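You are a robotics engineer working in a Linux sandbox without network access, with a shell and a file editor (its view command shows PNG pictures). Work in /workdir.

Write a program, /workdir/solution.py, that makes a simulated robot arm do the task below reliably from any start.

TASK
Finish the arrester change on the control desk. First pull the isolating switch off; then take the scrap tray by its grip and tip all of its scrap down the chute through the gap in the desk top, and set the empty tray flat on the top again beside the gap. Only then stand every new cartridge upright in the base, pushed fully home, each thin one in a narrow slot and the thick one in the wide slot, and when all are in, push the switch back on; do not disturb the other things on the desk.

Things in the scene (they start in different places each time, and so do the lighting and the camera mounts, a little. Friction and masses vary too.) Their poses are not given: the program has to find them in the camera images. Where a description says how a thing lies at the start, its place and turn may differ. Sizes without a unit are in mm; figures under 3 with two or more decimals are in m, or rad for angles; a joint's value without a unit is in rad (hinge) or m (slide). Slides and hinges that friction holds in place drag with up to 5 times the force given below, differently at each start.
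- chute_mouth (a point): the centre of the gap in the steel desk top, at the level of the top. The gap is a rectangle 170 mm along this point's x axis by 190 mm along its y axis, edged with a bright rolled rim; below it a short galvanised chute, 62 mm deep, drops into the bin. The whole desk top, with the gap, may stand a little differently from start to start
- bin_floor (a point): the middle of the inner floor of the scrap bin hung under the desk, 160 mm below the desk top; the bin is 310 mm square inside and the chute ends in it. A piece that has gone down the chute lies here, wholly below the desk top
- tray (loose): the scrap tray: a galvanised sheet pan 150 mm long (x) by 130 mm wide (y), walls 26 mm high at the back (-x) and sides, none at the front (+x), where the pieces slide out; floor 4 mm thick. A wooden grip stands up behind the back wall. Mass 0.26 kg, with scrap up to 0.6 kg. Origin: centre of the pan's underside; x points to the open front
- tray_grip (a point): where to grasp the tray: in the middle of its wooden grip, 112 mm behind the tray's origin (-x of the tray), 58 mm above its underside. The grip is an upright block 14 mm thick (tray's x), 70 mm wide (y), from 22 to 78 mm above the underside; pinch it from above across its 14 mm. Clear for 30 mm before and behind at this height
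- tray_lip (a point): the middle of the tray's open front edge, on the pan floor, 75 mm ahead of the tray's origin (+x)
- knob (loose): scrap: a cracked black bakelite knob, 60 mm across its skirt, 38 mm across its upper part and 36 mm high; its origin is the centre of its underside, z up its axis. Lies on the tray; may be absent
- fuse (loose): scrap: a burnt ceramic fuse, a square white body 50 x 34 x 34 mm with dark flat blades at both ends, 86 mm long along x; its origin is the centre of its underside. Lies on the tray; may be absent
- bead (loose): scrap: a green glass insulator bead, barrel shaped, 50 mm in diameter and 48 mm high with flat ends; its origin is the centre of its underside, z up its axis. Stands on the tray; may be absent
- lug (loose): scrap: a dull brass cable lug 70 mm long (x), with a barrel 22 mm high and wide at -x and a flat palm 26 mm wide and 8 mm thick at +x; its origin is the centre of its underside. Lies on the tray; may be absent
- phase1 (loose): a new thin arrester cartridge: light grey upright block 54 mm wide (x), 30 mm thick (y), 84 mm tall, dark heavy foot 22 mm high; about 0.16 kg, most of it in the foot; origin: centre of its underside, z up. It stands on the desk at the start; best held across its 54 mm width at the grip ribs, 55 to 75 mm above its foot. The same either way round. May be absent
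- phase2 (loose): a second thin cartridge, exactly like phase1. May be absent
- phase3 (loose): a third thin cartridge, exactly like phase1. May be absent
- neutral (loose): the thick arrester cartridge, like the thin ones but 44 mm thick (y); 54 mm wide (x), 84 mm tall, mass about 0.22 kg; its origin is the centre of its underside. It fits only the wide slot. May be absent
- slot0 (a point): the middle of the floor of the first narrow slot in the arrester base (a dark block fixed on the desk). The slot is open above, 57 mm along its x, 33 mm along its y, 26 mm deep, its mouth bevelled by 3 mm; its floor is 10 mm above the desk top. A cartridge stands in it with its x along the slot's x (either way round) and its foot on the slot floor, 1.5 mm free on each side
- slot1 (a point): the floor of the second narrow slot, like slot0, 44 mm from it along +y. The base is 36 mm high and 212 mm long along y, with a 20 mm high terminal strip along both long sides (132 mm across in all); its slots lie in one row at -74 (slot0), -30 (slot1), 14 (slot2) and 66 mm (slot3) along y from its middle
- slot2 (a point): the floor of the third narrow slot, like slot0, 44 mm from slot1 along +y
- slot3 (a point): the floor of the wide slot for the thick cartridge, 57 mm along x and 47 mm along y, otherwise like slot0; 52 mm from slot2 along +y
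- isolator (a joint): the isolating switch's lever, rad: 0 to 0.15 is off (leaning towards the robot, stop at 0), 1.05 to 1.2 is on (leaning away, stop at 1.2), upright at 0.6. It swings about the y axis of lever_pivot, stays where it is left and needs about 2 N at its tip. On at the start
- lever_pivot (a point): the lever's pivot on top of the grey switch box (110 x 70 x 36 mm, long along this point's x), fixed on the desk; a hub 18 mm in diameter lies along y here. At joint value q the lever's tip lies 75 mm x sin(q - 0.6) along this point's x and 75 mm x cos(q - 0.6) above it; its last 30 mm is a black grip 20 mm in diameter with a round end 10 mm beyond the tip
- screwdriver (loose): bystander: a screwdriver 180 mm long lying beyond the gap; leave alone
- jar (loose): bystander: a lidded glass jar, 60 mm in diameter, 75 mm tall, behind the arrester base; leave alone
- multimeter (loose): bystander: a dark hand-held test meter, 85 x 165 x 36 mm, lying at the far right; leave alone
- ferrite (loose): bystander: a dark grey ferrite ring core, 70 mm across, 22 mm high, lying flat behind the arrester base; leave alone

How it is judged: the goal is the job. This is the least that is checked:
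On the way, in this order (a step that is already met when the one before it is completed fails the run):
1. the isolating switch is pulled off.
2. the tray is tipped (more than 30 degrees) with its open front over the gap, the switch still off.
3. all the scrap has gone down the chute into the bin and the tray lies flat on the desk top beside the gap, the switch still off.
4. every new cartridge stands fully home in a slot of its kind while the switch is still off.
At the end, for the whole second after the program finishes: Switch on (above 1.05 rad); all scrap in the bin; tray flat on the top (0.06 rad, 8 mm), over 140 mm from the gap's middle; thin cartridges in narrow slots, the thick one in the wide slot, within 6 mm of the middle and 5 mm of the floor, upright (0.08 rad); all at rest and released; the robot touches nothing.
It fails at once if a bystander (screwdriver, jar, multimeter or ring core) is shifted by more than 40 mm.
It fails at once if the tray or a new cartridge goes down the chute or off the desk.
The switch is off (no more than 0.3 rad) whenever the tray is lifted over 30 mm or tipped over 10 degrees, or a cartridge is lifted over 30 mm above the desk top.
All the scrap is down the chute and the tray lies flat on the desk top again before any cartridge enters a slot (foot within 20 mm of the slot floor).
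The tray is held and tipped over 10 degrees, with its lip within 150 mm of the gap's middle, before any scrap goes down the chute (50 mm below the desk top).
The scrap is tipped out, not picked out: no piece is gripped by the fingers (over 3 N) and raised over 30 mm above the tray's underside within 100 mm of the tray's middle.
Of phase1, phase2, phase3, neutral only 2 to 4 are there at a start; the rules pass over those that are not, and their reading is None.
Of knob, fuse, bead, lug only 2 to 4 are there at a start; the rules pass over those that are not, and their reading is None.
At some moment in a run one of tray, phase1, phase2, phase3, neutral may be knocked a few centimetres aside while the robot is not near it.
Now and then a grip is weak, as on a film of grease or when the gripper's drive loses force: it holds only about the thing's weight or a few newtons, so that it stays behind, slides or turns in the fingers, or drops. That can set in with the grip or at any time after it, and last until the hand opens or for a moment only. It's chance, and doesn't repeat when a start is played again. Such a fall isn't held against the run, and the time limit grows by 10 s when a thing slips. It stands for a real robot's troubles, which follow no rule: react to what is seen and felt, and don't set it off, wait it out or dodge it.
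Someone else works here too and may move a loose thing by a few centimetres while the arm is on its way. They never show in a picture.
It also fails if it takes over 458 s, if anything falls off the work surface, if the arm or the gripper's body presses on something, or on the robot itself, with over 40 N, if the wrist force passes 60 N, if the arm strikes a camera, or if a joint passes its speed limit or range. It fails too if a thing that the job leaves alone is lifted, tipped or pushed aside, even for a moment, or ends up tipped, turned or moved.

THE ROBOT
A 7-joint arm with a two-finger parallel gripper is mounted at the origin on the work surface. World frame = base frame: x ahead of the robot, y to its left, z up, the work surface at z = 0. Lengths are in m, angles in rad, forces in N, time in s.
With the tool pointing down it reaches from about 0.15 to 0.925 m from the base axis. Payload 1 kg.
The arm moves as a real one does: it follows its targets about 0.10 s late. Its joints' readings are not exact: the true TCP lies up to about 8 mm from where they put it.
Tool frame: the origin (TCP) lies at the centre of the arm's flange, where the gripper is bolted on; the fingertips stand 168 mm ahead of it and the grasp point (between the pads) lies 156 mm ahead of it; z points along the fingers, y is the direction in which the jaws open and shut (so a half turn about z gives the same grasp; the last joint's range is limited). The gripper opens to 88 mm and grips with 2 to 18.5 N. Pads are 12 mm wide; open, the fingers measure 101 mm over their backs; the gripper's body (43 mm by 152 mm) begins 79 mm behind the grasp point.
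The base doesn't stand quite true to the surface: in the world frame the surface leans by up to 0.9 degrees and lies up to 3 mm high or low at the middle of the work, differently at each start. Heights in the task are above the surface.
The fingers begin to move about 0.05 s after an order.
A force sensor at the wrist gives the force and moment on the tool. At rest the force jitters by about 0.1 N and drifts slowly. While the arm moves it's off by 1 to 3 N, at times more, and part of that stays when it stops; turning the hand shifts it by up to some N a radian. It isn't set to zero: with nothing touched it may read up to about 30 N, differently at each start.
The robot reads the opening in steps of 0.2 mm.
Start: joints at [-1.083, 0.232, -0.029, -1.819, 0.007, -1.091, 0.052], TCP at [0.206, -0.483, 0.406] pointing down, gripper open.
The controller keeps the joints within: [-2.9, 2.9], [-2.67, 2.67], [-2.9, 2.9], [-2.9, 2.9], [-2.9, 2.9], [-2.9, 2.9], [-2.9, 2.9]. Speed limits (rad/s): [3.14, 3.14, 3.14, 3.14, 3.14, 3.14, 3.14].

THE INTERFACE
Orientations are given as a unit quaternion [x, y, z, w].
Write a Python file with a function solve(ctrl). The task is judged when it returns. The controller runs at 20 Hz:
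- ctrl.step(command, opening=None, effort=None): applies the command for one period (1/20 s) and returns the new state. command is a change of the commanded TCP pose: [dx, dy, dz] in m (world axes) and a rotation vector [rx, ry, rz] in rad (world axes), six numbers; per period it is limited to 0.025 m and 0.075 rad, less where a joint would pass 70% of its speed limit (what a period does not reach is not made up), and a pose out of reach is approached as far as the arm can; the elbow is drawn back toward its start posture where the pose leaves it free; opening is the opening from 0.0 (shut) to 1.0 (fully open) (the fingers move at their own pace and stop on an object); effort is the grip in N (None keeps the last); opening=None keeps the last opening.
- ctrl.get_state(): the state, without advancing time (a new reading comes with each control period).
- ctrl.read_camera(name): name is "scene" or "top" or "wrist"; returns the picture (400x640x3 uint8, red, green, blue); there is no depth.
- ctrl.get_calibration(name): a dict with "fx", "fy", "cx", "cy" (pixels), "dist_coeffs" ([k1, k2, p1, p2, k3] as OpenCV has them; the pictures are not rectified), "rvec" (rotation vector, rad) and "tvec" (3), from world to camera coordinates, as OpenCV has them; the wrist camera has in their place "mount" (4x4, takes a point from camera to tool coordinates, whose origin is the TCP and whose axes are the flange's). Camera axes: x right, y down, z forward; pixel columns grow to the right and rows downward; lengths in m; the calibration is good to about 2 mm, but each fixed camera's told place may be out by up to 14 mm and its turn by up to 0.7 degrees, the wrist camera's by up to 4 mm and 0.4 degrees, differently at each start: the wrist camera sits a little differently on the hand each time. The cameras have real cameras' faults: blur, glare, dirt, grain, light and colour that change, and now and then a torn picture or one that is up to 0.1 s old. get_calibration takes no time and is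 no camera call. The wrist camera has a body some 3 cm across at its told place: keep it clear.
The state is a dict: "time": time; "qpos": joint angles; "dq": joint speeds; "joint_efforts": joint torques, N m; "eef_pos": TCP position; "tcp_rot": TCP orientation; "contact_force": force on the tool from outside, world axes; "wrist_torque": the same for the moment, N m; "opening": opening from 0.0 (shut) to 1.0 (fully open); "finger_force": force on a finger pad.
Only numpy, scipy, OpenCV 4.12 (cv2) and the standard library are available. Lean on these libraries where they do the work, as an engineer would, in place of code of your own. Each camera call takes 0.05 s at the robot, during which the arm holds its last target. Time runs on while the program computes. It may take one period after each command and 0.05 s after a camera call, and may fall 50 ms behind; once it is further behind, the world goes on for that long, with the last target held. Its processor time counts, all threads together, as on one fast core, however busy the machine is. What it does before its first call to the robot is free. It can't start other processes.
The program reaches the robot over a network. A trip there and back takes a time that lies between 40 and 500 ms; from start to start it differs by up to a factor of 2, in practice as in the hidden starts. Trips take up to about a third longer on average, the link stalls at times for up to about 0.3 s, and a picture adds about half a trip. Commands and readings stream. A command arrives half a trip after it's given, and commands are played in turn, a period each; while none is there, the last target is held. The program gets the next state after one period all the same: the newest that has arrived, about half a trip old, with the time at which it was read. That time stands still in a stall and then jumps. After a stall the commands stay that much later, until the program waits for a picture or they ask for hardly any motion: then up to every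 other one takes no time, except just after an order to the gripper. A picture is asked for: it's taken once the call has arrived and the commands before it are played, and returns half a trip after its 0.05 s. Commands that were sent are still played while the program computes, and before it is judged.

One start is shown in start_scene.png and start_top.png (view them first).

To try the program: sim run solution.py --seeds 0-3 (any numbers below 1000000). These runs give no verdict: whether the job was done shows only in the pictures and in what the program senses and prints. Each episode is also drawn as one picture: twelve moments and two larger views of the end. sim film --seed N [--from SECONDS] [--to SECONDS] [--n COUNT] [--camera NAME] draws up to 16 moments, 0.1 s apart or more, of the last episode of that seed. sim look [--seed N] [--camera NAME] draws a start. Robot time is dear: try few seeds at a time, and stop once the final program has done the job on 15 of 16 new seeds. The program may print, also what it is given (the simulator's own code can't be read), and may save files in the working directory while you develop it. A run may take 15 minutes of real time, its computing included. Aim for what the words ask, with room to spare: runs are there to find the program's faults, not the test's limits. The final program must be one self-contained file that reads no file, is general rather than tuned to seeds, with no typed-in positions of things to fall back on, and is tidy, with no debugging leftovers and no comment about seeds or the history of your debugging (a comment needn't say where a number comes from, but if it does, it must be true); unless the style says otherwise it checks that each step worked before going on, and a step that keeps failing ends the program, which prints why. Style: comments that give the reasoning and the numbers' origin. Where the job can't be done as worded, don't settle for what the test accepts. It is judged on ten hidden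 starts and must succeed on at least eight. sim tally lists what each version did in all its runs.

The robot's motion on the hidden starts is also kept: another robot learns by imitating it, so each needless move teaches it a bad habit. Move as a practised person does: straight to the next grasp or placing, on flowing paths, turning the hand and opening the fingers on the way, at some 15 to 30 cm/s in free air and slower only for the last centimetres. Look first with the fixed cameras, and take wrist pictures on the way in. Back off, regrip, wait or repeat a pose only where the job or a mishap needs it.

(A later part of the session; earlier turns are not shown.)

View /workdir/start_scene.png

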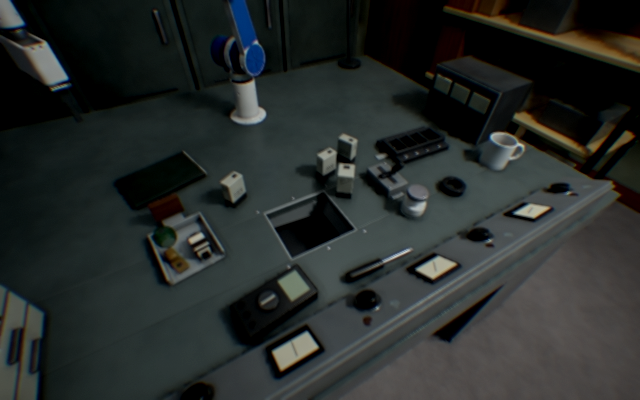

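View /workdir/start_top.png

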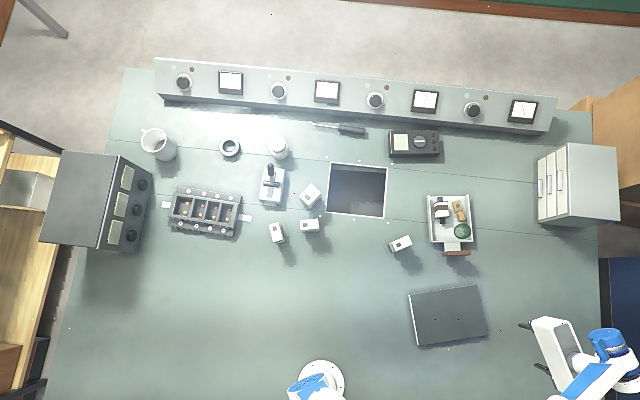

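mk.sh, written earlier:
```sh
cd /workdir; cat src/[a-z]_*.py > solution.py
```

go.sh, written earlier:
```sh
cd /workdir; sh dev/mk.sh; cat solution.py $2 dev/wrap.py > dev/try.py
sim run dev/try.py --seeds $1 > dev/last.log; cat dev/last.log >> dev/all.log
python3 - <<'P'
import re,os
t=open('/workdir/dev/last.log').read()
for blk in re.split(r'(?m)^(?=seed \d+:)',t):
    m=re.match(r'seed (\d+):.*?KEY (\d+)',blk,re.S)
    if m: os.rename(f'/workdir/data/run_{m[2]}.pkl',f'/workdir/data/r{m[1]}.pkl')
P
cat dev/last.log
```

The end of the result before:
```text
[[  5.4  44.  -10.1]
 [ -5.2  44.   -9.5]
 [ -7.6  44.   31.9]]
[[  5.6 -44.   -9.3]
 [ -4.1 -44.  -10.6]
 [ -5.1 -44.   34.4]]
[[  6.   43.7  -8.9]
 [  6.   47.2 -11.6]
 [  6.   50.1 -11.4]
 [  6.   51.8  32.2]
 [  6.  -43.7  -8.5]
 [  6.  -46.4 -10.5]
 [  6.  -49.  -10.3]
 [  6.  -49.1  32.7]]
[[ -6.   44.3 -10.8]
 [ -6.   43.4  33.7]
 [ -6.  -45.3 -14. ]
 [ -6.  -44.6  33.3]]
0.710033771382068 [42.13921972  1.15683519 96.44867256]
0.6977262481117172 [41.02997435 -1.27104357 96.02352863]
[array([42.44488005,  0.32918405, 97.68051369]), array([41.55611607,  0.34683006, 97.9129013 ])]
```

```bash
cd /workdir; python3 - <<'E'
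p='/workdir/src/b_models.py'; t=open(p).read()
i=t.index('def base_model'); j=t.index('PIVOT_HEIGHT, LEVER')
t=t[:i]+'''def base_model():
    edges = rectangle(0, 0, 35, 80, 212, EITHER, skip=(0, 2)) + rectangle(0, 0, 20, 131, 212, DARKER, skip=(1, 3))
    for slot, y in enumerate(SLOT_Y):
        edges += rectangle(0, y, 34, 62.2, 52.2 if slot == WIDE_SLOT else 38.2, DARKER)     # the bevelled mouth
        for side in (-1, 1):
            edges += disc(side * 53, y, 22, 6.8, LIGHTER, sides=12)                         # terminal screw
            edges += rectangle(side * 15, y, 10.6, 9.8, 11.7, LIGHTER, RED)                 # copper contact
    for side in (-1, 1):
        edges += rectangle(0, side * 135, 6, 20, 30, LIGHTER, skip=(1, 3))                  # mounting rail
    walls = [block(side * 34.5, 0, 0, 33.5, 11, 212) for side in (-1, 1)]
    walls += [block(0, y, 0, 33.5, 80, dy) for y, dy in ((-98.5, 15), (-52, 11), (-8, 11), (36.5, 12), (98, 16))]
    return Model(edges, walls)


'''+t[j:]
t=t.replace('= 40 * MM, 75 * MM','= 36 * MM, 75 * MM')
i=t.index('def switch_model'); j=t.index('GRIP_X, LIP_X')
t=t[:i]+'''def switch_model():
    edges = rectangle(0, 0, 34.5, 108, 69, EITHER) + rectangle(0, 0, 37, 18, 50, DARKER)    # box and hub
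    edges += rectangle(-27, 0, 36, 33, 16.3, DARKER, skip=(0,)) + rectangle(27, 0, 36, 33, 16.3, DARKER, skip=(2,))
    for side in (-1, 1):
        edges += disc(side * 46.8, -side * 26.6, 38, 3.8, LIGHTER, sides=4)                 # lid screw
    return Model(edges, spacing=5)


'''+t[j:]
t=t.replace('''    for z in (77,):
        edges += rectangle(-112, 0, z, 14, 70, LIGHTER, RED) * 2
''','''    edges += 2 * rectangle(-112, 0, 77, 14, 70, LIGHTER, RED)     # counted twice: only the grip tells back from front
''')
i=t.index('def cartridge_model'); j=t.index('GAP_SIZE')
t=t[:i]+'''def cartridge_model(thickness):
    hx, hy = 27 - 0.7, thickness / 2 - 0.7          # the corners are rounded
    edges = rectangle(0, 0, 83.3, 2 * hx, 2 * hy, LIGHTER) + rectangle(12.8, 0, 84, 14, 0.405 * thickness, DARKER)
    for side in (-1, 1):
        for face, across, depth, half in ((side * Y, X, thickness / 2, 27), (side * X, Y, 27, thickness / 2)):
            edges += panel(face, across, depth - 0.7, half - 0.7, 23, 82, EITHER, skip=(0, 2))
            edges += panel(face, across, depth, half - 2, 0.2, 23.2, DARKER, skip=(1, 3))   # the dark foot
        edges += panel(side * Y, X, thickness / 2, 17, 32, 46.8, DARKER, skip=(1, 3))       # vents
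    return Model(edges, [block(0, 0, 0, 83, 52, thickness - 2)], spacing=4)


def finger_model():
    """The outline of the open fingers as the wrist camera sees it, in the hand's frame."""
    edges = []
    for side in (-1, 1):
        pad = np.array([(5.5, 44, -9.8), (-5.5, 44, -9.8), (-5.5, 44, 30), (5.5, 44, 30)]) * (1, side, 1)
        back = np.array([(6, 46.8, -11), (6, 49.6, -11), (6, 50.5, 30), (6, 46.8, 30)]) * (1, side, 1)
        edges += outline(pad, DARKER, face=-side * Y, skip=(2, 3)) + outline(back, EITHER, face=X, skip=(2, 3))
    return Model(edges, spacing=1.5)


'''+t[j:]
t=t.replace('def disc(','''def panel(face, across, depth, half, z0, z1, contrast, skip=()):
    """An upright rectangle on a side of a thing; its sides in turn are bottom, side, top, side."""
    corners = [face * depth + across * half * i + Z * z for i, z in ((-1, z0), (1, z0), (1, z1), (-1, z1))]
    return outline(corners, contrast, face=face, skip=skip)


def disc(''')
t=t.replace('BASE, SWITCH, TRAY = base_model(), switch_model(), tray_model()','BASE, SWITCH, TRAY, FINGERS = base_model(), switch_model(), tray_model(), finger_model()')
open(p,'w').write(t)
p='/workdir/src/c_vision.py'; t=open(p).read()
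t=t.replace("facing = np.sum(model.face @ T[:3, :3].T * sight, axis=1) > 0.18 * np.linalg.norm(sight, axis=1)","facing = np.sum(model.face @ T[:3, :3].T * sight, axis=1) > 0.15 * np.linalg.norm(sight, axis=1)")
t=t.replace("        A = np.vstack([weight[:, None] * jacobian, np.eye(6)])","        weight = weight / 2           # neighbouring points err together, so each counts as good to 2 pixels\n        A = np.vstack([weight[:, None] * jacobian, np.eye(6)])")
t=t.replace('''loss="cauchy",
                                    f_scale=max(0.7, reach / 4), max_nfev=8).x''','''loss=robust,
                                    f_scale=max(0.35, reach / 8), max_nfev=8).x''')
t=t.replace('''def refine(view''','''def robust(squares):
    """Cauchy loss and its derivatives for edge points; the last six terms, the slack, stay quadratic."""
    loss = np.array([np.log1p(squares), 1 / (1 + squares), 0 * squares])
    loss[0, -6:], loss[1, -6:] = squares[-6:], 1
    return loss


def refine(view''')
open(p,'w').write(t)
E
sh dev/mk.sh; cp data/rcal.pkl data/rcal_.pkl; cat > dev/t4.py <<'E'
from ba import *
def fing(v,a):
    v.blocked=[]; H=a.hand; t0=time.process_time()
    st=[H@pose(x,y) for x in np.arange(-.006,.0061,.0015) for y in np.arange(-.006,.0061,.0015)]
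    st.sort(key=lambda T:-v.score(FINGERS,T,2.5))
    m=best_of([refine(v,FINGERS,T,(.001,.001,.004,.003,.003,.003),(5,3,2)) for T in st[:2]])
    print('fingers',round(m.score,2),show(inv(m.pose)@H),round(time.process_time()-t0,2))
for s in (0,1):
    d=load(s); fing(*wview({'cal':d['cal'],'pics':[('wrist',d['img']['wrist'][0],d['state'],0)]},0))
r=run('cal')
for i in (0,1,2,4,7,9,12): fing(*wview(r,i))
cam,f,Ts,C=pickle.load(open('/workdir/data/he.pkl','rb'))
for i in range(7):
    v,a=wview(r,i); v.camera=a.hand@cam; m=refine(v,CARTRIDGE[30],P(470,-38,3,186),STANDING,(8,4,2)); print(i,round(m.score,2),show(m.pose))
for i in range(9,15):
    v,a=wview(r,i); v.camera=a.hand@cam; m=refine(v,BASE,P(478,358,2,10),(.01,.01,.05,.01,.01,.005),(8,4,2)); print(i,round(m.score,2),show(m.pose))
for i in (7,8):
    v,a=wview(r,i); v.camera=a.hand@cam; m=refine(v,SWITCH,P(580,163,2,16),STANDING,(8,4,2)); print(i,round(m.score,2),show(m.pose))
E
python3 dev/t4.py
```

```text
fingers 0.91 [ 0.2  2.1 -1.9] [-0. -0. -0.] 0.09
fingers 0.88 [-0.1 -1.7 -1.3] [-0. -0. -0.] 0.06
fingers 0.87 [-1.8  1.1 -3. ] [-0. -0. -0.] 0.06
fingers 0.88 [-1.9  1.  -2.3] [-0. -0. -0.] 0.06
fingers 0.9 [-2.1  1.  -2.4] [-0. -0. -0.] 0.06
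fingers 0.82 [-2.4  1.  -2.7] [-0.  0.  0.] 0.06
fingers 0.87 [-1.8  1.1 -2.2] [-0. -0. -0.] 0.06
fingers 0.7 [1.5 3.3 2.6] [-0. -0. -0.] 0.06
fingers 0.89 [-2.   1.1 -2.2] [-0. -0. -0.] 0.06
0 0.98 [471.  -39.4  -1.7] [-174.3    0.1    0.1]
1 0.0 [471.9 -38.    3.2] [-173.9   -0.     0. ]
2 0.91 [470.3 -38.4  -1.2] [-174.2   -0.    -0. ]
3 0.97 [470.4 -38.6   0.1] [-173.8    0.     0. ]
4 0.9 [470.7 -39.1  -0.2] [-173.7    0.     0. ]
5 0.92 [470.8 -38.4  -0.4] [-173.4    0.1   -0. ]
6 0.98 [470.6 -38.4  -0.4] [-174.    0.    0.]
9 0.81 [477.9 359.2   1.8] [ 9.8 -0.4  0.2]
10 0.82 [477.3 359.3   1.9] [ 9.9 -0.8  0.3]
11 0.81 [478.2 359.5   2.1] [ 9.8 -0.6  0.4]
12 0.8 [477.7 359.2   1.7] [ 9.8 -0.4  0.3]
13 0.84 [478.  359.3   1.7] [ 9.9 -1.1  0.1]
14 0.83 [477.2 359.5   0.7] [10.  -1.2  0.1]
7 0.8 [576.9 164.7  -0.2] [16.6 -0.   0. ]
8 0.72 [578.1 162.7   1. ] [15.4 -0.1 -0. ]
```

```bash
cd /workdir; python3 - <<'E'
p='/workdir/src/c_vision.py'; t=open(p).read()
t=t.replace('''        if len(index) < 0.2 * len(model.points):
            return 0.0
''','''        if len(index) < min(30, len(model.points) / 2):
            return 0.0
''')
open(p,'w').write(t)
p='/workdir/src/d_arm.py'; t=open(p).read()
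t=t.replace("def follow(self, path, alarm=None, opening=None):","def follow(self, path, alarm=None):")
t=t.replace('''    def look_from_top''','''    def calibrate_wrist_camera(self):
        """The camera may sit 4 mm off its told place; where it sees the open fingers tells how."""
        view = self.look(0)
        view.blocked = []
        shifts = np.arange(-4, 5) * 1.5 * MM
        starts = sorted((self.hand @ pose(x, y) for x in shifts for y in shifts), key=lambda T: view.score(FINGERS, T, 2.5))
        match = best_of([refine(view, FINGERS, T, (0.001, 0.001, 0.004) + (0.003,) * 3, (5, 3, 2)) for T in starts[-3:]])
        log("fingers", round(match.score, 2), show(inv(match.pose) @ self.hand))
        if match.score > 0.72:
            self.wrist_camera = inv(match.pose) @ view.camera

    def look_from_top''')
open(p,'w').write(t)
E
cat > src/e_desk.py <<'E'

# ------------------------------------------------------------------- what is on the desk

GAP_BOX = block(0, 0, 0, 0, 170, 190)
BASE_BOX = block(0, 0, 0, 36, 132, 212)
PAN_BOX, GRIP_BOX = block(0, 0, 0, 26, 150, 130), block(-112, 0, 0, 78, 14, 70)
SWITCH_BOX, LEVER_BOX = block(0, 0, 0, 36, 110, 70), block(0, 0, 0, 115, 106, 20)
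KNOCK = 0.09                          # the furthest a knock was seen to move a thing


class Bulk:
    """What a box covers of the desk and how high it reaches; `doubt` widens it."""

    def __init__(self, T, box, doubt=0.0):
        corners = apply(T, list(itertools.product(*box.T)))
        middle, size, turn = cv2.minAreaRect((corners[:, :2] / MM).astype(np.float32))
        self.to_local = inv(pose(*np.multiply(middle, MM), 0, np.radians(turn)))
        self.half, self.top, self.doubt = np.multiply(size, MM / 2), corners[:, 2].max(), doubt

    def distance(self, points):
        """Seen from above."""
        outside = np.maximum(np.abs(apply(self.to_local, points)[..., :2]) - self.half, 0)
        return np.linalg.norm(outside, axis=-1) - self.doubt


class Cartridge:
    def __init__(self, thickness, where):
        self.thickness, self.pose = thickness, where
        self.slot = None              # the slot it has been seated in
        self.doubt = 0.0              # how far it may have moved unseen

    @property
    def model(self):
        return CARTRIDGE[self.thickness]

    @property
    def box(self):
        return block(0, 0, 0, 84, 54, self.thickness)


def find_near(view, model, near, radius, turn, cell, slack=STANDING):
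    """The best match within `radius` and `turn` of the pose `near`."""
    reach = np.linalg.norm(model.points[:, :2], axis=1).max()
    search = Search(view, near[:2, 3] - radius, near[:2, 3] + radius, cell, near[2, 3], reach)
    step = 1.7 * cell / reach
    peaks = search.peaks(model, yaw_of(near) + np.arange(-turn, turn + step, step), 2, 0.015)
    return best_of([refine(view, model, p.pose, slack, (8, 4, 2)) for p in peaks])


class Desk:
    """The poses of the things, kept up to date from the pictures."""

    def __init__(self, view):
        search = Search(view, (0.3, -0.55), (0.82, 0.55), 0.004)    # the desk within easy reach
        found = []
        for name, model, yaws in (("gap", GAP, np.arange(-2, 3) * 0.05), ("base", BASE, np.arange(-8, 9) * 0.06),
                                  ("switch", SWITCH, np.arange(-6, 7) * 0.1), ("tray", TRAY, np.arange(72) * np.pi / 36)):
            match = best_of([refine(view, model, p.pose, FLAT, (2, 1.5)) for p in search.peaks(model, yaws, 2, 0.05)])
            log(name, round(match.score, 2), show(match.pose))
            if match.score < 0.55:
                raise Failure(f"the top camera does not show the {name}")
            found.append(match.pose)
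        self.gap, self.base, self.switch, self.tray = found
        self.cartridges = [Cartridge(*hit) for hit, score in self.cartridges_from_top(view) if score > 0.62]

    @property
    def height(self):
        return self.gap[2, 3]

    @property
    def loose(self):
        return [c for c in self.cartridges if c.slot is None]

    def shift(self, by):
        for T in [self.gap, self.base, self.switch, self.tray] + [c.pose for c in self.cartridges]:
            T[:3, 3] += by

    def obstacles(self, without=None):
        bulks = [Bulk(self.base, BASE_BOX), Bulk(self.switch, SWITCH_BOX), Bulk(self.switch, LEVER_BOX)]
        if without is not TRAY:
            bulks += [Bulk(self.tray, PAN_BOX), Bulk(self.tray, GRIP_BOX)]
        return bulks + [Bulk(c.pose, c.box, c.doubt) for c in self.cartridges if c is not without]

    def cartridges_from_top(self, view, low=(0.26, -0.5), high=(1.0, 0.55)):
        """((thickness, pose), score) of standing cartridges, best first. The bystanders beyond
        the gap are left out: the meter's display and the jar's lid look much like one."""
        high = (min(high[0], self.gap[0, 3] + 0.07), high[1])
        search = Search(view, low, high, 0.003, self.height, reach=0.04)
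        taken = [Bulk(self.base, BASE_BOX), Bulk(self.switch, SWITCH_BOX), Bulk(self.tray, PAN_BOX), Bulk(self.gap, GAP_BOX)]
        hits = [((thickness, peak.pose), peak.score) for thickness, model in CARTRIDGE.items()
                for peak in search.peaks(model, np.arange(24) * np.pi / 12, 12) if peak.score > 0.5]
        found = []
        for hit, score in sorted(hits, key=lambda h: -h[1]):
            if (min(b.distance(hit[1][:3, 3]) for b in taken) > 0.008
                    and all(apart(hit[1], other[1]) > 0.028 for other, _ in found)):
                found.append((hit, score))
        log("top:", *[f"[{h[0]} {s:.2f} {np.round(h[1][:2, 3] * 1e3)}]" for h, s in found])
        return found

    def update_cartridges(self, view, cartridges):
        """Follows up knocks. Those the arm hides may have been knocked unseen."""
        places = np.array([c.pose[:2, 3] for c in cartridges])
        hits = [hit for hit, score in self.cartridges_from_top(view, places.min(0) - 0.11, places.max(0) + 0.11) if score > 0.66]
        others = [c for c in self.cartridges if c not in cartridges]
        hits = [hit for hit in hits if all(apart(hit[1], c.pose) > 0.025 for c in others)]
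        for c in cartridges:
            c.doubt = KNOCK
        pairs = [(apart(T, c.pose), i, j) for i, c in enumerate(cartridges) for j, (thickness, T) in enumerate(hits)
                 if thickness == c.thickness or apart(T, c.pose) < 0.015]
        used = set()
        for distance, i, j in sorted(pairs):
            if distance < 0.13 and cartridges[i].doubt and j not in used:
                cartridges[i].pose, cartridges[i].doubt = hits[j][1], 0.0
                used.add(j)

E
cat > src/f_paths.py <<'E'

# ------------------------------------------------------------------------------ paths

def underside(box):
    """Points across the bottom of a box, closer together than any obstacle is wide."""
    xs, ys = (np.linspace(a, b, int(np.ceil((b - a) / 0.03)) + 1) for a, b in box.T[:2])
    return np.array([(x, y, box[0, 2]) for x in xs for y in ys])


OPEN_FINGERTIPS = underside(block(0, 0, -12, 0, 12, 101))
TRAY_UNDERSIDE = np.vstack([underside(PAN_BOX), underside(block(-97, 0, 0, 0, 44, 70))])


def clear_heights(desk, stances, body, without=None, headroom=0.022):
    """For each stance, how high the hand must be for the points `body` to clear everything."""
    offsets = np.einsum("sij,pj->spi", Rotation.from_euler("ZYX", stances[:, 3:]).as_matrix(), body)
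    points = stances[:, None, :3] + offsets
    tops = np.full(points.shape[:2], desk.height)
    for bulk in desk.obstacles(without):
        tops = np.where(bulk.distance(points) < 0.02, np.maximum(tops, bulk.top), tops)
    return (tops - offsets[..., 2]).max(1) + headroom


def arch(heights):
    """The lowest outline without dips that stays above all the heights."""
    at = np.arange(len(heights))
    hull = cv2.convexHull(np.c_[np.r_[at, 0, at[-1]], np.r_[heights, -1, -1]].astype(np.float32), returnPoints=False)
    corners = np.union1d(hull[hull < len(at)], at[[0, -1]])
    return np.interp(at, corners, heights[corners])


def line(start, goal, bulge=0.0):
    """Stances from start to goal, swinging `bulge` towards the robot on the way."""
    share = np.linspace(0, 1, 25)[:, None]
    stances = start + share * (goal - start)
    middle = (start[:2] + goal[:2]) / 2
    stances[:, :2] -= 4 * share * (1 - share) * bulge * middle / np.linalg.norm(middle)
    return stances


def route(desk, stances, body=OPEN_FINGERTIPS, without=None, rise=0.0, speed=FREE, headroom=0.022):
    """A path that rises straight up, arches over what is in the way and comes down on the last stance."""
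    heights = clear_heights(desk, stances, body, without, headroom)
    heights[[0, -1]] = np.maximum(heights[[0, -1]], stances[[0, -1], 2] + (rise, 0))
    arched = stances.copy()
    arched[:, 2] = arch(heights)
    upwards = min(speed, 0.18)
    return [(arched[0], upwards)] + [(s, speed) for s in arched[1:]] + [(stances[-1], upwards)]


def setting_jaws(path, opening):
    """The same path, with the jaws set once the hand has risen clear."""
    return [path[0] + (opening,)] + path[1:]

E
rm src/e_job.py; cat > src/g_job.py <<'E'

# -------------------------------------------------------------------------------- job

TRIES = 5
NARROW = 0.05                         # opening for the lever and the tray's grip
TRAY_GRASP_HEIGHT = 48 * MM           # deep, so that the whole 40 mm pad bears the tray's moment
CARTRIDGE_GRASP_HEIGHT = 63 * MM      # on the ribs


class Job:
    def __init__(self, ctrl):
        self.arm = Arm(ctrl)
        self.desk = None
        self.registered = False       # whether the top camera has been tied to the arm yet

    def run(self):
        self.survey()
        self.arm.calibrate_wrist_camera()
        self.set_switch(LEVER_OFF)
        self.empty_tray()
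        self.seat_cartridges()
        self.set_switch(LEVER_ON)
        self.arm.follow([(raised(self.arm.stance, 0.05), 0.18)])

    def survey(self):
        for tries_left in reversed(range(TRIES)):
            try:
                self.desk = Desk(self.arm.look_from_top())
                return
            except Failure:
                if not tries_left:
                    raise

    def fly(self, goal, opening, rise=0.03):
        """Moves the empty hand."""
        self.arm.follow(setting_jaws(route(self.desk, line(self.arm.stance, goal), rise=rise), opening))

    def nearest_yaw(self, point, yaw):
        return min(reachable_yaws(point, yaw), key=lambda y: abs(y - self.arm.stance[3]))

    def lost(self, width):
        """An alarm for a grip that no longer has the thing's width."""
        return lambda: self.arm.state["time"] > self.closed_at and abs(self.arm.opening - width) > 0.004

    def close(self):
        self.arm.jaws(0)
        self.arm.hold(1)

    # .......................................................................... switch

    def lever_angle(self, view):
        """Where the lever's round end is seen on its arc, or None."""
        switch = self.desk.switch

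        def ball(angle):
            centre = apply(switch, lever_tip(angle))
            return rigid(Rotation.align_vectors([view.camera[:3, 3] - centre], [Z])[0].as_rotvec(), centre)

        likely = sorted(np.arange(LEVER_OFF - 0.04, LEVER_ON + 0.06, 0.04), key=lambda a: view.score(BALL, ball(a), 4))
        match = best_of([refine(view, BALL, ball(a), (1e-5,) * 3 + (0.004, 0.004, 0.002), (5, 2)) for a in likely[-3:]])
        angles = np.arange(LEVER_OFF - 0.15, LEVER_ON + 0.15, 0.005)
        misses = np.linalg.norm(view.project(apply(switch, [lever_tip(a) for a in angles]))
                                - view.project(match.pose[None, :3, 3]), axis=1)
        log("lever", round(angles[misses.argmin()], 3), round(match.score, 2), round(misses.min(), 1))
        return angles[misses.argmin()] if match.score > 0.5 and misses.min() < 10 else None

    def set_switch(self, goal):
        arm, desk = self.arm, self.desk
        angle = LEVER_ON + LEVER_OFF - goal
        for _ in range(TRIES):
            yaw = self.nearest_yaw(desk.switch[:3, 3], yaw_of(desk.switch))
            self.fly(upright(apply(desk.switch, lever_tip(angle)) + 0.05 * Z, yaw), NARROW, 0.03 if self.registered else 0.0)
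            view = arm.look()
            match = find_near(view, SWITCH, desk.switch, 0.035, 0.1, 0.002)
            log("switch", round(match.score, 2), show(match.pose), np.round((match.pose - desk.switch)[:3, 3] * 1e3, 1))
            if match.score < 0.5:
                continue
            if not self.registered:
                # The top camera's error, up to 25 mm, is much the same all over the desk.
                error = match.pose[:3, 3] - desk.switch[:3, 3]
                desk.shift(error)
                arm.top_camera[:3, 3] += error
                self.registered = True
            desk.switch = match.pose
            seen = self.lever_angle(view)
            if seen is None:
                continue
            if abs(seen - goal) < 0.1:
                return
            angle = self.throw_lever(np.clip(seen, LEVER_OFF, LEVER_ON), goal)
            if angle is None:
                angle = goal
            elif abs(angle - goal) < 0.1:
                return
        raise Failure("the switch lever does not stay " + ("on" if goal == LEVER_ON else "off"))

    def throw_lever(self, start, goal):
        """Pinches the round end, which can swivel between the pads, and follows its arc."""
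        arm, switch = self.arm, self.desk.switch
        yaw = self.nearest_yaw(switch[:3, 3], yaw_of(switch))
        beyond = goal + 0.08 * np.sign(goal - start)    # the arm gives way by some 6 mm under the lever's drag
        arc = [upright(apply(switch, lever_tip(a)) + 0.001 * Z, yaw) for a in np.linspace(start, beyond, 14)]
        arm.follow([(raised(arc[0], 0.025), NEAR), (arc[0], NEAR)])
        arm.jaws(0)
        arm.hold(5)
        arm.follow([(s, 0.1) for s in arc[1:-1]] + [(arc[-1], 0.05)])
        arm.hold(2)
        arm.jaws(NARROW)
        return self.lever_angle(arm.look(4))

    # ............................................................................ tray

    def pour_plan(self):
        """(heading, side, yaw): the tray's heading over the gap, the side the camera is on and the
        hand's yaw at the grasp. Pouring to the left keeps the tray off the cartridges and is
        preferred; pouring away from the robot serves where the last joint cannot turn that far."""
        desk = self.desk
        options = []
        for heading, side, penalty in ((np.pi / 2, -1, 0.0), (0.0, -1, 2.0), (0.0, 1, 2.0)):
            for yaw in reachable_yaws(apply(desk.tray, GRIP_X * X), yaw_of(desk.tray) + side * np.pi / 2, 2 * np.pi):
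                cost = abs(yaw - heading - side * np.pi / 2) + 0.3 * abs(yaw - self.arm.stance[3]) + penalty
                options.append((cost, heading + yaw_of(desk.gap), side, yaw))
        return min(options)[1:]

    def empty_tray(self):
        arm, desk = self.arm, self.desk
        for _ in range(TRIES):
            heading, side, yaw = self.pour_plan()
            grasp = pose(GRIP_X, 0, TRAY_GRASP_HEIGHT, side * np.pi / 2)
            self.fly(raised(stance_of(desk.tray @ grasp, yaw), 0.07), NARROW)
            match = find_near(arm.look(), TRAY, desk.tray, KNOCK, 0.6, 0.004)
            log("tray", round(match.score, 2), show(match.pose), np.round((match.pose - desk.tray)[:3, 3] * 1e3, 1), round(heading, 2), side)
            if match.score < 0.6:
                raise Failure("tray not seen")
            moved = apart(match.pose @ grasp, desk.tray @ grasp)
            desk.tray = pose(*match.pose[:3, 3], yaw_of(match.pose))
            if moved > 0.05:
                continue
            at = stance_of(desk.tray @ grasp, yaw)
            arm.follow([(raised(at, 0.052), NEAR), (raised(at, 0.008), NEAR), (at, 0.06)])
            self.close()
            arm.hold(1)
            desk.update_cartridges(arm.look_from_top(), desk.loose)
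            self.closed_at = arm.state["time"] + 0.3
            body = apply(inv(grasp), TRAY_UNDERSIDE)
            half = np.abs(np.cos(heading - yaw_of(desk.gap)) * GAP_SIZE[0] + np.sin(heading - yaw_of(desk.gap)) * GAP_SIZE[1]) / 2
            lip = pose(*desk.gap[:3, 3], heading) @ pose(0.04 - half, 0, 0.02)
            end = heading + side * np.pi / 2
            pour = np.array([stance_of(lip @ rigid(t * Y) @ pose(-LIP_X) @ grasp, end) for t in np.radians(np.arange(0, 53, 4))])
            pour[:, 2] = np.maximum(pour[:, 2], clear_heights(desk, pour, body, TRAY, 0.018))
            pour[:, 2] = np.maximum(pour[:, 2], desk.height + TRAY_GRASP_HEIGHT + 0.055)
            path = route(desk, np.vstack([line(arm.stance, pour[0]), pour[1:5]]), body, TRAY, 0.055, 0.18, 0.018)
            if not arm.follow(path + [(s, 0.1) for s in pour[5:]], self.lost(0.014)):
                log("TRAY LOST"); arm.look(); arm.look_from_top(); arm.hold(20); arm.look_from_top()
                raise Failure("tray slipped")
            view = arm.look(4)
            match = refine(view, TRAY, arm.hand @ inv(grasp), (0.02, 0.02, 0.01, 0.003, 0.003, 0.003), (10, 5, 2))
            log("poured", round(match.score, 2), show(inv(arm.hand @ inv(grasp)) @ match.pose))
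            spots = []
            for x, y in itertools.product(np.arange(-0.16, -0.06, 0.02), np.arange(-0.4, -0.19, 0.02)):
                T = pose(*apply(desk.gap, (x, y, 0))[:2], desk.tray[2, 3], heading)
                room = min((b.distance(apply(T, TRAY_UNDERSIDE)) + 0.7 * b.doubt).min() for b in desk.obstacles(TRAY) + [Bulk(desk.gap, GAP_BOX)])
                spots.append((np.hypot(x, y) + 10 * max(0, 0.045 - room), x, y, T))
            desk.tray = min(spots)[3]
            down = stance_of(desk.tray @ grasp, end)
            path = route(desk, line(arm.stance, raised(down, 0.05)), body, TRAY, speed=0.24)
            if not arm.follow(path + [(raised(down, 0.008), NEAR), (raised(down, -0.002), CONTACT)], self.lost(0.014)):
                log("TRAY LOST 2"); arm.look(); arm.look_from_top(); arm.hold(20); arm.look_from_top()
                raise Failure("tray slipped")
            arm.hold(1)
            arm.jaws(NARROW)
            match = refine(arm.look(3), TRAY, desk.tray, (0.02, 0.02, 0.01, 0.003, 0.003, 0.003), (10, 5, 2))
            log("down", round(match.score, 2), show(inv(desk.tray) @ match.pose))
            return
        raise Failure("tray")

    # ...................................................................... cartridges

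    def slot_for(self, cartridge):
        """The free slot furthest from where the cartridges come from, so that none is flown over."""
        taken = {c.slot for c in self.desk.cartridges}
        free = [s for s in range(4) if s not in taken and (s == WIDE_SLOT) == (cartridge.thickness == THICK)]
        if not free:
            raise Failure("there is no free slot for a cartridge")
        return free[-1]

    def slot_pose(self, slot):
        return self.desk.base @ pose(0, SLOT_Y[slot] * MM, SLOT_FLOOR)

    def yaws_for(self, cartridge):
        """The hand's yaws at the grasp and at the slot that need the least turning, with a
        preference for having the camera over the middle of the base."""
        slot = self.slot_for(cartridge)
        target = self.slot_pose(slot)[:3, 3]
        return min((abs(a - self.arm.stance[3]) + abs(a - b) + 15 * np.sin(b) * SLOT_Y[slot] * MM, a, b)
                   for a in reachable_yaws(cartridge.pose[:3, 3], yaw_of(cartridge.pose) + np.pi / 2)
                   for b in reachable_yaws(target, yaw_of(self.desk.base) + np.pi / 2))[1:]

    def seat_cartridges(self):
        mishaps = 0
        while self.desk.loose:
            cartridge = min(self.desk.loose, key=lambda c: np.linalg.norm(c.pose[:2, 3] - self.arm.stance[:2]))
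            held = self.pick(cartridge)
            if held is None or not self.insert(cartridge, held):
                mishaps += 1
                if mishaps > 3:
                    raise Failure("the cartridges keep slipping or jamming")

    def pick(self, cartridge):
        arm, desk = self.arm, self.desk
        yaw, _ = self.yaws_for(cartridge)
        self.fly(upright(cartridge.pose[:3, 3] + 0.122 * Z, yaw), STROKE, 0.04)
        view = arm.look()
        match = find_near(view, cartridge.model, cartridge.pose, 0.035, np.pi, 0.002)
        if match.score < 0.7:
            match = find_near(view, cartridge.model, cartridge.pose, 0.11, np.pi, 0.002)
        log("pick", cartridge.thickness, round(match.score, 2), show(match.pose), np.round((match.pose - cartridge.pose)[:3, 3] * 1e3, 1))
        if match.score < 0.6:
            arm.look_from_top()
            raise Failure("cartridge not seen")
        moved = apart(match.pose, cartridge.pose)
        cartridge.pose, cartridge.doubt = match.pose, 0.0
        if moved > 0.045:
            return None
        yaw += wrap(yaw_of(match.pose) + np.pi / 2 - yaw, np.pi)
        at = upright(apply(match.pose, CARTRIDGE_GRASP_HEIGHT * Z), yaw)
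        arm.jaws(0.074)
        arm.follow([(raised(at, 0.045), NEAR), (at, NEAR)])
        self.close()
        others = [c for c in desk.loose if c is not cartridge]
        view = arm.look_from_top()
        if others:
            desk.update_cartridges(view, others)
        self.closed_at = arm.state["time"] + 0.3
        return pose(0, 0, -CARTRIDGE_GRASP_HEIGHT, yaw_of(match.pose) - yaw)

    def in_hand(self, view, cartridge, held):
        """The cartridge's match in the hand's frame. Flat pads leave it free only to slide and to swing."""
        hand = self.arm.hand
        match = refine(view, cartridge.model, hand @ held, (0.012, 0.004, 0.005, 0.002, 0.002, 0.003), (8, 4, 2))
        if match.score < 0.75:
            starts = [hand @ rigid(swing * Y) @ pose(x, 0, z) @ held for swing in np.arange(-0.3, 0.31, 0.1)
                      for x in np.arange(-0.009, 0.01, 0.003) for z in np.arange(-0.028, 0.029, 0.004)]
            starts.sort(key=lambda T: view.score(cartridge.model, T, 4))
            match = best_of([match] + [refine(view, cartridge.model, T, (0.08, 0.004, 0.005, 0.002, 0.004, 0.005), (8, 4, 2))
                                       for T in starts[-6:]])
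        return Match(inv(hand) @ match.pose, match.score)

    def insert(self, cartridge, held):
        arm, desk = self.arm, self.desk
        slot = self.slot_for(cartridge)
        target = self.slot_pose(slot)[:3, 3]
        yaw = min(reachable_yaws(target, yaw_of(desk.base) + np.pi / 2),
                  key=lambda b: abs(b - arm.stance[3]) + 15 * np.sin(b) * SLOT_Y[slot] * MM)
        hover = upright(target + (CARTRIDGE_GRASP_HEIGHT + 0.055) * Z, yaw)
        gap = Bulk(desk.gap, GAP_BOX)
        for bulge in np.arange(0, 0.2, 0.03):
            stances = line(arm.stance, hover, bulge)
            room = gap.distance(stances[:, :3])
            if room.min() > min(0.06, room[0] - 0.005):
                break
        path = route(desk, stances, apply(held, underside(cartridge.box)), cartridge, 0.04, headroom=0.028)
        if not arm.follow(path, self.lost(WIDTH)):
            log("CARTRIDGE LOST", show(arm.hand), round(arm.opening * 1e3, 1))
            cartridge.pose = pose(*arm.hand[:2, 3], desk.height, yaw_of(cartridge.pose))
            arm.jaws(STROKE)
            return False
        for _ in range(3):
            view = arm.look()
            match = self.in_hand(view, cartridge, held)
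            log("held", round(match.score, 2), show(match.pose), round(arm.opening * 1e3, 1))
            held = match.pose
            cartridge.pose = arm.hand @ held
            view.blocked += [(c.pose, c.box + np.outer((-1, 1), (MM,) * 3)) for c in desk.cartridges]
            match = find_near(view, BASE, desk.base, 0.02, 0.04, 0.002, (0.006, 0.006, 0.03, 0.01, 0.01, 0.004))
            log("base", round(match.score, 2), show(match.pose), np.round((match.pose - desk.base)[:3, 3] * 1e3, 1))
            desk.base = match.pose
            home = self.slot_pose(slot) @ pose(yaw=np.pi * round((yaw_of(cartridge.pose) - yaw_of(desk.base)) / np.pi))
            home[:2, 3] *= 1 - 0.5 * MM / np.linalg.norm(home[:2, 3])
            at = stance_of(home @ inv(held), yaw)
            before = arm.force
            arm.jaws(0, 10)
            arm.follow([(raised(at, 0.036), NEAR), (raised(at, 0.018), 0.05), (raised(at, 0.005), 0.06), (raised(at, -0.002), CONTACT)],
                       lambda: arm.force[2] - before[2] > 14)
            match = self.in_hand(arm.look(1), cartridge, held)
            off = inv(home) @ arm.hand @ match.pose
            log("seated", round(match.score, 2), show(off), np.round(arm.force - before, 1), np.round(np.degrees(at[4:]), 1))
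            if off[2, 3] < 0.008:
                cartridge.pose, cartridge.slot = home, slot
                arm.jaws(0.074)
                arm.hold(2)
                return True
            log("JAM")
            held = match.pose
            arm.jaws(0)
            arm.follow([(raised(stance_of(home @ inv(held), yaw), 0.05), NEAR)])
        raise Failure("jam")


def solve(ctrl):
    try:
        Job(ctrl).run()
    except Failure as failure:
        print("Stopped:", failure)
E
time sh dev/go.sh 0-3
```

```text
seed 0: ran (26.35 s, 0.73 s of it while the program computed)
  peaks (forces smoothed over 0.04 s; joint_speed as a share of its limit): {'wrist_N': 13.26, 'joint_speed': 0.41}
  printed:
      0.3 #0 gap 0.94 [623.6 -62.8  -0. ] [-1.  0.  0.]
      0.3 #0 base 0.85 [558.6 404.5   0. ] [ 3.6 -0.   0. ]
      0.3 #0 switch 0.81 [609.7 216.9   0. ] [16. -0.  0.]
      0.3 #0 tray 0.9 [ 448.6 -313.2    0. ] [43.1  0.  -0. ]
      0.3 #0 top: [30 0.93 [521. 103.]] [30 0.89 [497.  -5.]] [44 0.58 [ 374. -362.]]
      1.2 #1 fingers 0.92 [ 0.2  2.1 -1.8] [-0. -0. -0.]
      5.4 #2 switch 0.67 [598.2 210.3   8.1] [16.2  0.   0. ] [-11.4  -6.5   8.1]
      5.4 #2 lever 1.075 0.76 2.6
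      8.6 #3 lever 0.01 0.74 0.3
     12.3 #4 tray 0.65 [ 442.2 -317.6    5.2] [43.4 -0.  -0. ] [ 5.1  2.1 -2.9] 1.55 -1
     13.9 #5 top: [30 0.94 [511.  97.]] [30 0.88 [487. -11.]]
     18.4 #6 poured 0.39 [ 0.5 -0.3 -2.1] [0.  0.4 0. ]
     21.0 #7 down 0.69 [ 1.3  1.5 -2.2] [ 0.2 -0.5  0.5]
     24.0 #8 pick 30 0.39 [530.6 -64.7   6.6] [89.4 -0.   0. ] [ 44.  -54.2  -1.5]
    Stopped: cartridge not seen
    KEY 1799220575701849
seed 1: ran (80.46 s, 2.58 s of it while the program computed)
  peaks (forces smoothed over 0.04 s; joint_speed as a share of its limit): {'wrist_N': 36.81, 'joint_speed': 0.47}; upsets: ['phase2 knocked at 47.4 s']
  printed:
      0.3 #0 gap 0.74 [595.4  -7.   -0. ] [0.1 0.  0. ]
      0.3 #0 base 0.79 [442.8 437.9   0. ] [9.9 0.  0. ]
      0.3 #0 switch 0.83 [590.2 221.4  -0. ] [23.  0.  0.]
      0.3 #0 tray 0.88 [ 524.5 -346.2   -0. ] [-112.    0.   -0.]
      0.3 #0 top: [30 0.94 [428. 223.]] [30 0.88 [ 497. -140.]] [44 0.88 [461. 103.]] [30 0.86 [422. -83.]]
      1.2 #1 fingers 0.87 [-0.1 -1.7 -1.3] [-0. -0. -0.]
      5.7 #2 switch 0.82 [600.2 198.5   0.7] [22.9  0.   0. ] [ 10.1 -22.9   0.7]
      5.7 #2 lever 1.165 0.93 1.0
      9.2 #3 lever 0.035 0.68 3.7
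     12.3 #4 tray 0.91 [ 533.8 -370.8    5.2] [-112.4   -0.1   -0.1] [-0.8 -1.6  4.5] 0.0 1
     14.1 #5 top: [30 0.91 [436. 198.]] [44 0.86 [472.  81.]] [30 0.83 [ 508. -162.]] [30 0.79 [ 430. -108.]] [30 0.51 [ 598. -246.]]
     19.5 #6 poured 0.64 [ 0.4 -0.5 -2.5] [ 0.1 -0.3 -0.5]
     22.9 #7 down 0.9 [ 0.7 -0.2 -3.1] [ 0.2 -0.1 -0.2]
     25.1 #8 pick 30 0.86 [ 507.8 -163.2    4.2] [47.2  0.  -0.1] [-0.3 -1.2  3.5]
     26.6 #9 top: [30 0.94 [437. 199.]] [30 0.86 [ 431. -107.]] [44 0.86 [473.  82.]] [44 0.66 [ 533. -137.]] [30 0.58 [ 581. -185.]] [30 0.52 [488. 262.]] [44 0.51 [ 353. -206.]]
     30.5 #10 held 0.86 [ -0.5   0.9 -62.7] [-90.    0.   -0.1] 53.7
     30.5 #10 base 0.83 [456.2 416.3   6. ] [ 9.4 -0.   0.1] [3.2 1.4 5.3]
     32.4 #11 seated 0.83 [0.1 0.6 0.1] [ 0.  -0.   0.1] [-1.5 -0.8  7.2] [-0.2 -0. ]
     34.8 #12 pick 30 0.96 [438.5 200.    3.9] [ 2.   0.  -0.1] [1.4 0.9 3.2]
     36.3 #13 top: [44 0.87 [471.  80.]] [30 0.85 [ 432. -106.]] [30 0.54 [435. 188.]] [44 0.51 [507. 185.]]
     37.3 #13 CARTRIDGE LOST [442.4 228.6 120.3] [93.  0.  0.] 5.6
     39.3 #14 pick 30 0.96 [436.8 200.    3.4] [ 2.3  0.  -0. ] [ -5.6 -28.6   2.7]
     40.9 #15 top: [44 0.88 [472.  81.]] [30 0.85 [ 430. -108.]] [44 0.53 [508. 186.]] [30 0.52 [433. 189.]]
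     43.4 #16 held 0.8 [  0.1   0.8 -62.1] [-90.   -0.   -0.3] 53.7
     43.4 #16 base 0.84 [455.9 416.5   6.2] [9.4 0.  0. ] [-0.2  0.1  0.2]
     45.4 #17 seated 0.62 [ -0.3 -18.4   4.4] [  0.   -0.1 -13.6] [-0.6 -0.2  5.2] [-0.4  0. ]
     48.5 #18 pick 44 0.84 [470.7  84.4   3.1] [102.   0.   0.] [-1.4  3.3  2.4]
     50.0 #19 top: [30 0.88 [ 431. -107.]]
     51.0 #19 CARTRIDGE LOST [469.  116.3 118. ] [ 4.2 -0.1  0.1] 5.6
     52.7 #20 pick 44 0.86 [467.7  94.8   3. ] [99.6  0.   0.1] [ -1.3 -21.5   2.3]
     54.4 #21 top: [30 0.86 [ 432. -106.]]
     57.5 #22 held 0.83 [  0.2   0.5 -60.1] [90.  -0.   1.5] 53.7
     57.5 #22 base 0.79 [456.  419.3   6.6] [ 9.4  0.  -0. ] [0.1 2.9 0.4]
     60.1 #23 seated 0.75 [ 1.7 26.9  3.9] [-0.1 -0.2 17.5] [-1.1 -1.6 11.8] [-1.5 -0.1]
     64.4 #24 pick 30 0.94 [ 430.1 -102.7    3.4] [25.1 -0.  -0. ] [-2.   3.3  2.7]
     69.4 #26 held 0.87 [  0.9   0.6 -60.8] [90.  -0.   0.6] 53.7
     69.4 #26 base 0.82 [456.5 418.7   6.8] [ 9.5  0.1 -0. ] [ 0.5 -0.6  0.2]
     71.4 #27 seated 0.87 [ 0.2 -0.1  0.5] [-0.  -0.   0.6] [-0.8 -0.1  7.1] [-0.7 -0.1]
     74.4 #28 switch 0.78 [601.4 200.3   2.3] [22.5  0.   0. ] [1.2 1.9 1.6]
     74.4 #28 lever 0.01 0.69 1.1
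     77.8 #29 lever 1.195 0.91 2.9
    KEY 1799220678568126
seed 2: ran (47.75 s, 3.17 s of it while the program computed)
  peaks (forces smoothed over 0.04 s; joint_speed as a share of its limit): {'wrist_N': 20.76, 'joint_speed': 0.4}; upsets: ['phase1 was moved 19 mm at 3.4 s']
  printed:
      0.3 #0 gap 0.93 [616.8 -60.1  -0. ] [-0.2  0.   0. ]
      0.3 #0 base 0.77 [454.3 348.7   0. ] [-6.8 -0.   0. ]
      0.3 #0 switch 0.82 [647.6  81.9   0. ] [ 0.5 -0.   0. ]
      0.3 #0 tray 0.76 [ 441.4 -224.2    0. ] [95.9 -0.  -0. ]
      0.3 #0 top: [30 0.88 [443.  -2.]] [30 0.87 [533. 121.]] [30 0.84 [431. -83.]]
      1.2 #1 fingers 0.89 [ 1.4  1.5 -0.7] [-0. -0. -0.]
      5.0 #2 switch 0.82 [634.   74.1   4.8] [-0.4  0.   0. ] [-13.6  -7.8   4.8]
      5.0 #2 lever 1.085 0.87 1.0
      8.3 #3 lever 0.0 0.62 0.3
     11.2 #4 tray 0.93 [ 428.6 -228.4   -1.2] [95.9 -0.1 -0. ] [ 0.9  3.5 -5.9] 1.57 -1
     12.8 #5 top: [30 0.87 [427.  -9.]] [30 0.87 [517. 114.]] [30 0.81 [ 436. -102.]]
     17.0 #6 poured 0.82 [ 0.1  1.  -1. ] [-0.  -0.1 -0.4]
     19.7 #7 down 0.8 [ 0.9  1.1 -0.1] [ 0.  -0.5 -0.1]
     22.2 #8 pick 30 0.92 [434.9 -98.7   2. ] [144.3   0.1   0. ] [-1.5  3.  -2.7]
     23.7 #9 top: [30 0.86 [518. 115.]] [30 0.86 [428.  -8.]] [30 0.60 [ 485. -104.]] [44 0.56 [488. -59.]]
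     26.9 #10 held 0.84 [  0.3   0.3 -63.7] [90.   0.1  0.5] 53.7
     26.9 #10 base 0.89 [442.7 338.4   7.7] [-7.4 -0.1  0.1] [ 2.1 -2.5  2.9]
     28.7 #11 seated 0.77 [-0.1 -0.5 -0.2] [ 0.   0.1 -0.4] [-1.1  0.1  7.3] [-0.6  0. ]
     31.2 #12 pick 30 0.9 [518.9 116.1   5. ] [120.8  -0.   -0. ] [0.5 0.9 0.2]
     32.5 #13 top: [30 0.86 [429. -10.]]
     34.9 #14 held 0.83 [ -0.3   0.4 -63.1] [90.  0.  0.] 53.7
     34.9 #14 base 0.93 [442.5 338.2   7. ] [-7.4 -0.1  0.1] [-0.3 -0.3 -0.6]
     36.8 #15 seated 0.64 [ 1.   9.6 29.7] [0.  0.1 6.6] [-1.3 -0.7  8.5] [-0.1 -0.1]
     36.8 #15 JAM
     38.6 #16 held 0.66 [-14.7   0.5 -61.4] [90.1 -0.  11.4] 53.7
     38.6 #16 base 0.93 [442.5 339.3   7.7] [-7.3 -0.1  0.1] [-0.   1.1  0.6]
     40.7 #17 seated 0.74 [-1.6 -4.1 36.8] [ 0.   0.3 -9.4] [-6.8  1.  21.4] [-11.5  -0.1]
     40.7 #17 JAM
     42.4 #18 held 0.85 [-12.5   0.5 -44.1] [90.  -0.   6.3] 53.7
     42.4 #18 base 0.94 [443.  338.5   7.8] [-7.4 -0.1  0.1] [ 0.5 -0.8  0.2]
     44.8 #19 seated 0.69 [-1.1  7.9 28. ] [0.  0.  3.6] [-1.3  0.4  6.1] [-6.4 -0.1]
     44.8 #19 JAM
    Stopped: jam
    KEY 1799220614799723
seed 3: ran (81.21 s, 2.83 s of it while the program computed)
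  peaks (forces smoothed over 0.04 s; joint_speed as a share of its limit): {'wrist_N': 34.58, 'joint_speed': 0.48}; upsets: ['phase1 was moved 25 mm at 4.3 s', 'neutral knocked at 36.8 s']
  printed:
      0.5 #0 gap 0.96 [621.8 -85.9  -0. ] [-0.1  0.   0. ]
      0.5 #0 base 0.79 [477.2 354.6   0. ] [10.8  0.  -0. ]
      0.5 #0 switch 0.84 [579.5 158.7  -0. ] [17.  0.  0.]
      0.5 #0 tray 0.85 [ 495.4 -399.3   -0. ] [-149.4    0.     0. ]
      0.5 #0 top: [30 0.90 [473. -44.]] [30 0.90 [ 467. -185.]] [30 0.88 [413. 190.]] [44 0.87 [446.  82.]]
      1.5 #1 fingers 0.91 [-2.1  1.1 -2.3] [-0. -0. -0.]
      5.8 #2 switch 0.81 [578.  162.1   3.5] [15.8 -0.  -0. ] [-1.5  3.4  3.5]
      5.8 #2 lever 1.17 0.91 0.3
      9.3 #3 lever -0.025 0.67 4.2
     12.9 #4 tray 0.95 [ 491.2 -394.7    0.2] [-149.7    0.1    0.1] [-2.7  1.2 -3.4] 1.57 -1
     14.8 #5 top: [30 0.88 [473. -40.]] [30 0.87 [401. 215.]] [30 0.86 [ 464. -181.]] [44 0.85 [443.  83.]] [30 0.56 [ 320. -265.]]
     20.6 #6 poured 0.87 [ 1.1  1.6 -0.3] [-0.1 -0.7  0.3]
     24.0 #7 down 0.93 [ 1.3  1.6 -1.1] [ 0.4 -1.7  0.6]
     26.8 #8 pick 30 0.82 [ 463.3 -178.8   -1.6] [ 5.3 -0.  -0. ] [-0.2  1.8 -5.1]
     28.5 #9 top: [44 0.88 [444.  84.]] [30 0.87 [399. 216.]] [30 0.85 [471. -42.]]
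     32.1 #10 held 0.83 [ -0.4  -0.1 -62.4] [90.   0.   0.2] 53.7
     32.1 #10 base 0.78 [479.  360.    3.3] [10.1 -0.2  0.2] [ 3.2  2.1 -0.3]
     34.4 #11 seated 0.7 [ 0.4 18.8 17.4] [ 0.6 -0.4 -4.3] [-5.9  6.5 14.1] [-0.1  0.2]
     34.4 #11 JAM
     36.5 #12 held 0.82 [ 15.1   0.6 -44.4] [ 90.    0.  -26.1] 53.7
     36.5 #12 base 0.76 [477.6 361.4   3.1] [10.3 -0.2  0.1] [-1.4  1.3 -0.2]
     39.6 #13 seated 0.81 [ 1.8 -1.2  2.2] [-0.  -0.3  0.2] [-2.4 -7.2 15.4] [26.2  0.2]
     43.3 #14 pick 30 0.96 [399.7 216.6  -0. ] [154.6   0.1  -0. ] [ 1.2  0.2 -3.6]
     45.0 #15 top: [30 0.89 [472. -41.]] [44 0.80 [424. 151.]]
     47.8 #16 held 0.78 [  0.7  -0.2 -64.7] [90.   0.1  0.1] 54.0
     47.8 #16 base 0.75 [478.1 357.8   3. ] [ 9.9 -0.1  0.1] [ 0.5 -3.6 -0. ]
     50.0 #17 seated 0.67 [ 0.3  6.4 -0.2] [0.1 0.  4.5] [-0.6  0.2  3.3] [-0.2 -0. ]
     52.9 #18 pick 44 0.98 [421.7 153.3  -0.4] [140.2   0.   -0.1] [-1.8  2.  -3.9]
     54.5 #19 top: [30 0.88 [473. -40.]]
     58.2 #20 held 0.8 [  0.2   0.4 -62.1] [90.   0.1  0.3] 53.7
     58.2 #20 base 0.71 [477.9 361.4   3.5] [10.2 -0.1  0.1] [-0.2  3.6  0.5]
     60.4 #21 seated 0.64 [-0.5 23.7  5. ] [-0.  -0.1 16.5] [-0.1  0.3  5.6] [-0.2  0.1]
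     64.4 #22 pick 30 0.88 [470.7 -36.5  -1. ] [-173.4    0.    -0. ] [-1.8  3.1 -4.6]
     69.5 #24 held 0.89 [ -0.    0.3 -62.3] [-89.9   0.   -0.4] 54.0
     69.5 #24 base 0.76 [477.5 360.7   2.5] [10.5 -0.  -0. ] [-0.3 -0.6 -1. ]
     71.7 #25 seated 0.85 [-0.8  0.2  0.7] [ 0.   0.2 -0.7] [-1.4 -0.7  7.3] [-0.4  0. ]
     74.8 #26 switch 0.76 [577.2 162.8   3.2] [15.9 -0.   0. ] [-0.7  0.8 -0.3]
     74.8 #26 lever -0.02 0.69 0.4
     78.4 #27 lever 1.165 0.8 3.4
    KEY 1799220643927042
seed 0 drawn, picture: /workdir/pics/film_33_0.png
seed 1 drawn, picture: /workdir/pics/film_33_1.png
seed 2 drawn, picture: /workdir/pics/film_33_2.png
seed 3 drawn, picture: /workdir/pics/film_33_3.png
4 run

real	2m19.575s
user	0m0.061s
sys	0m0.022s
```

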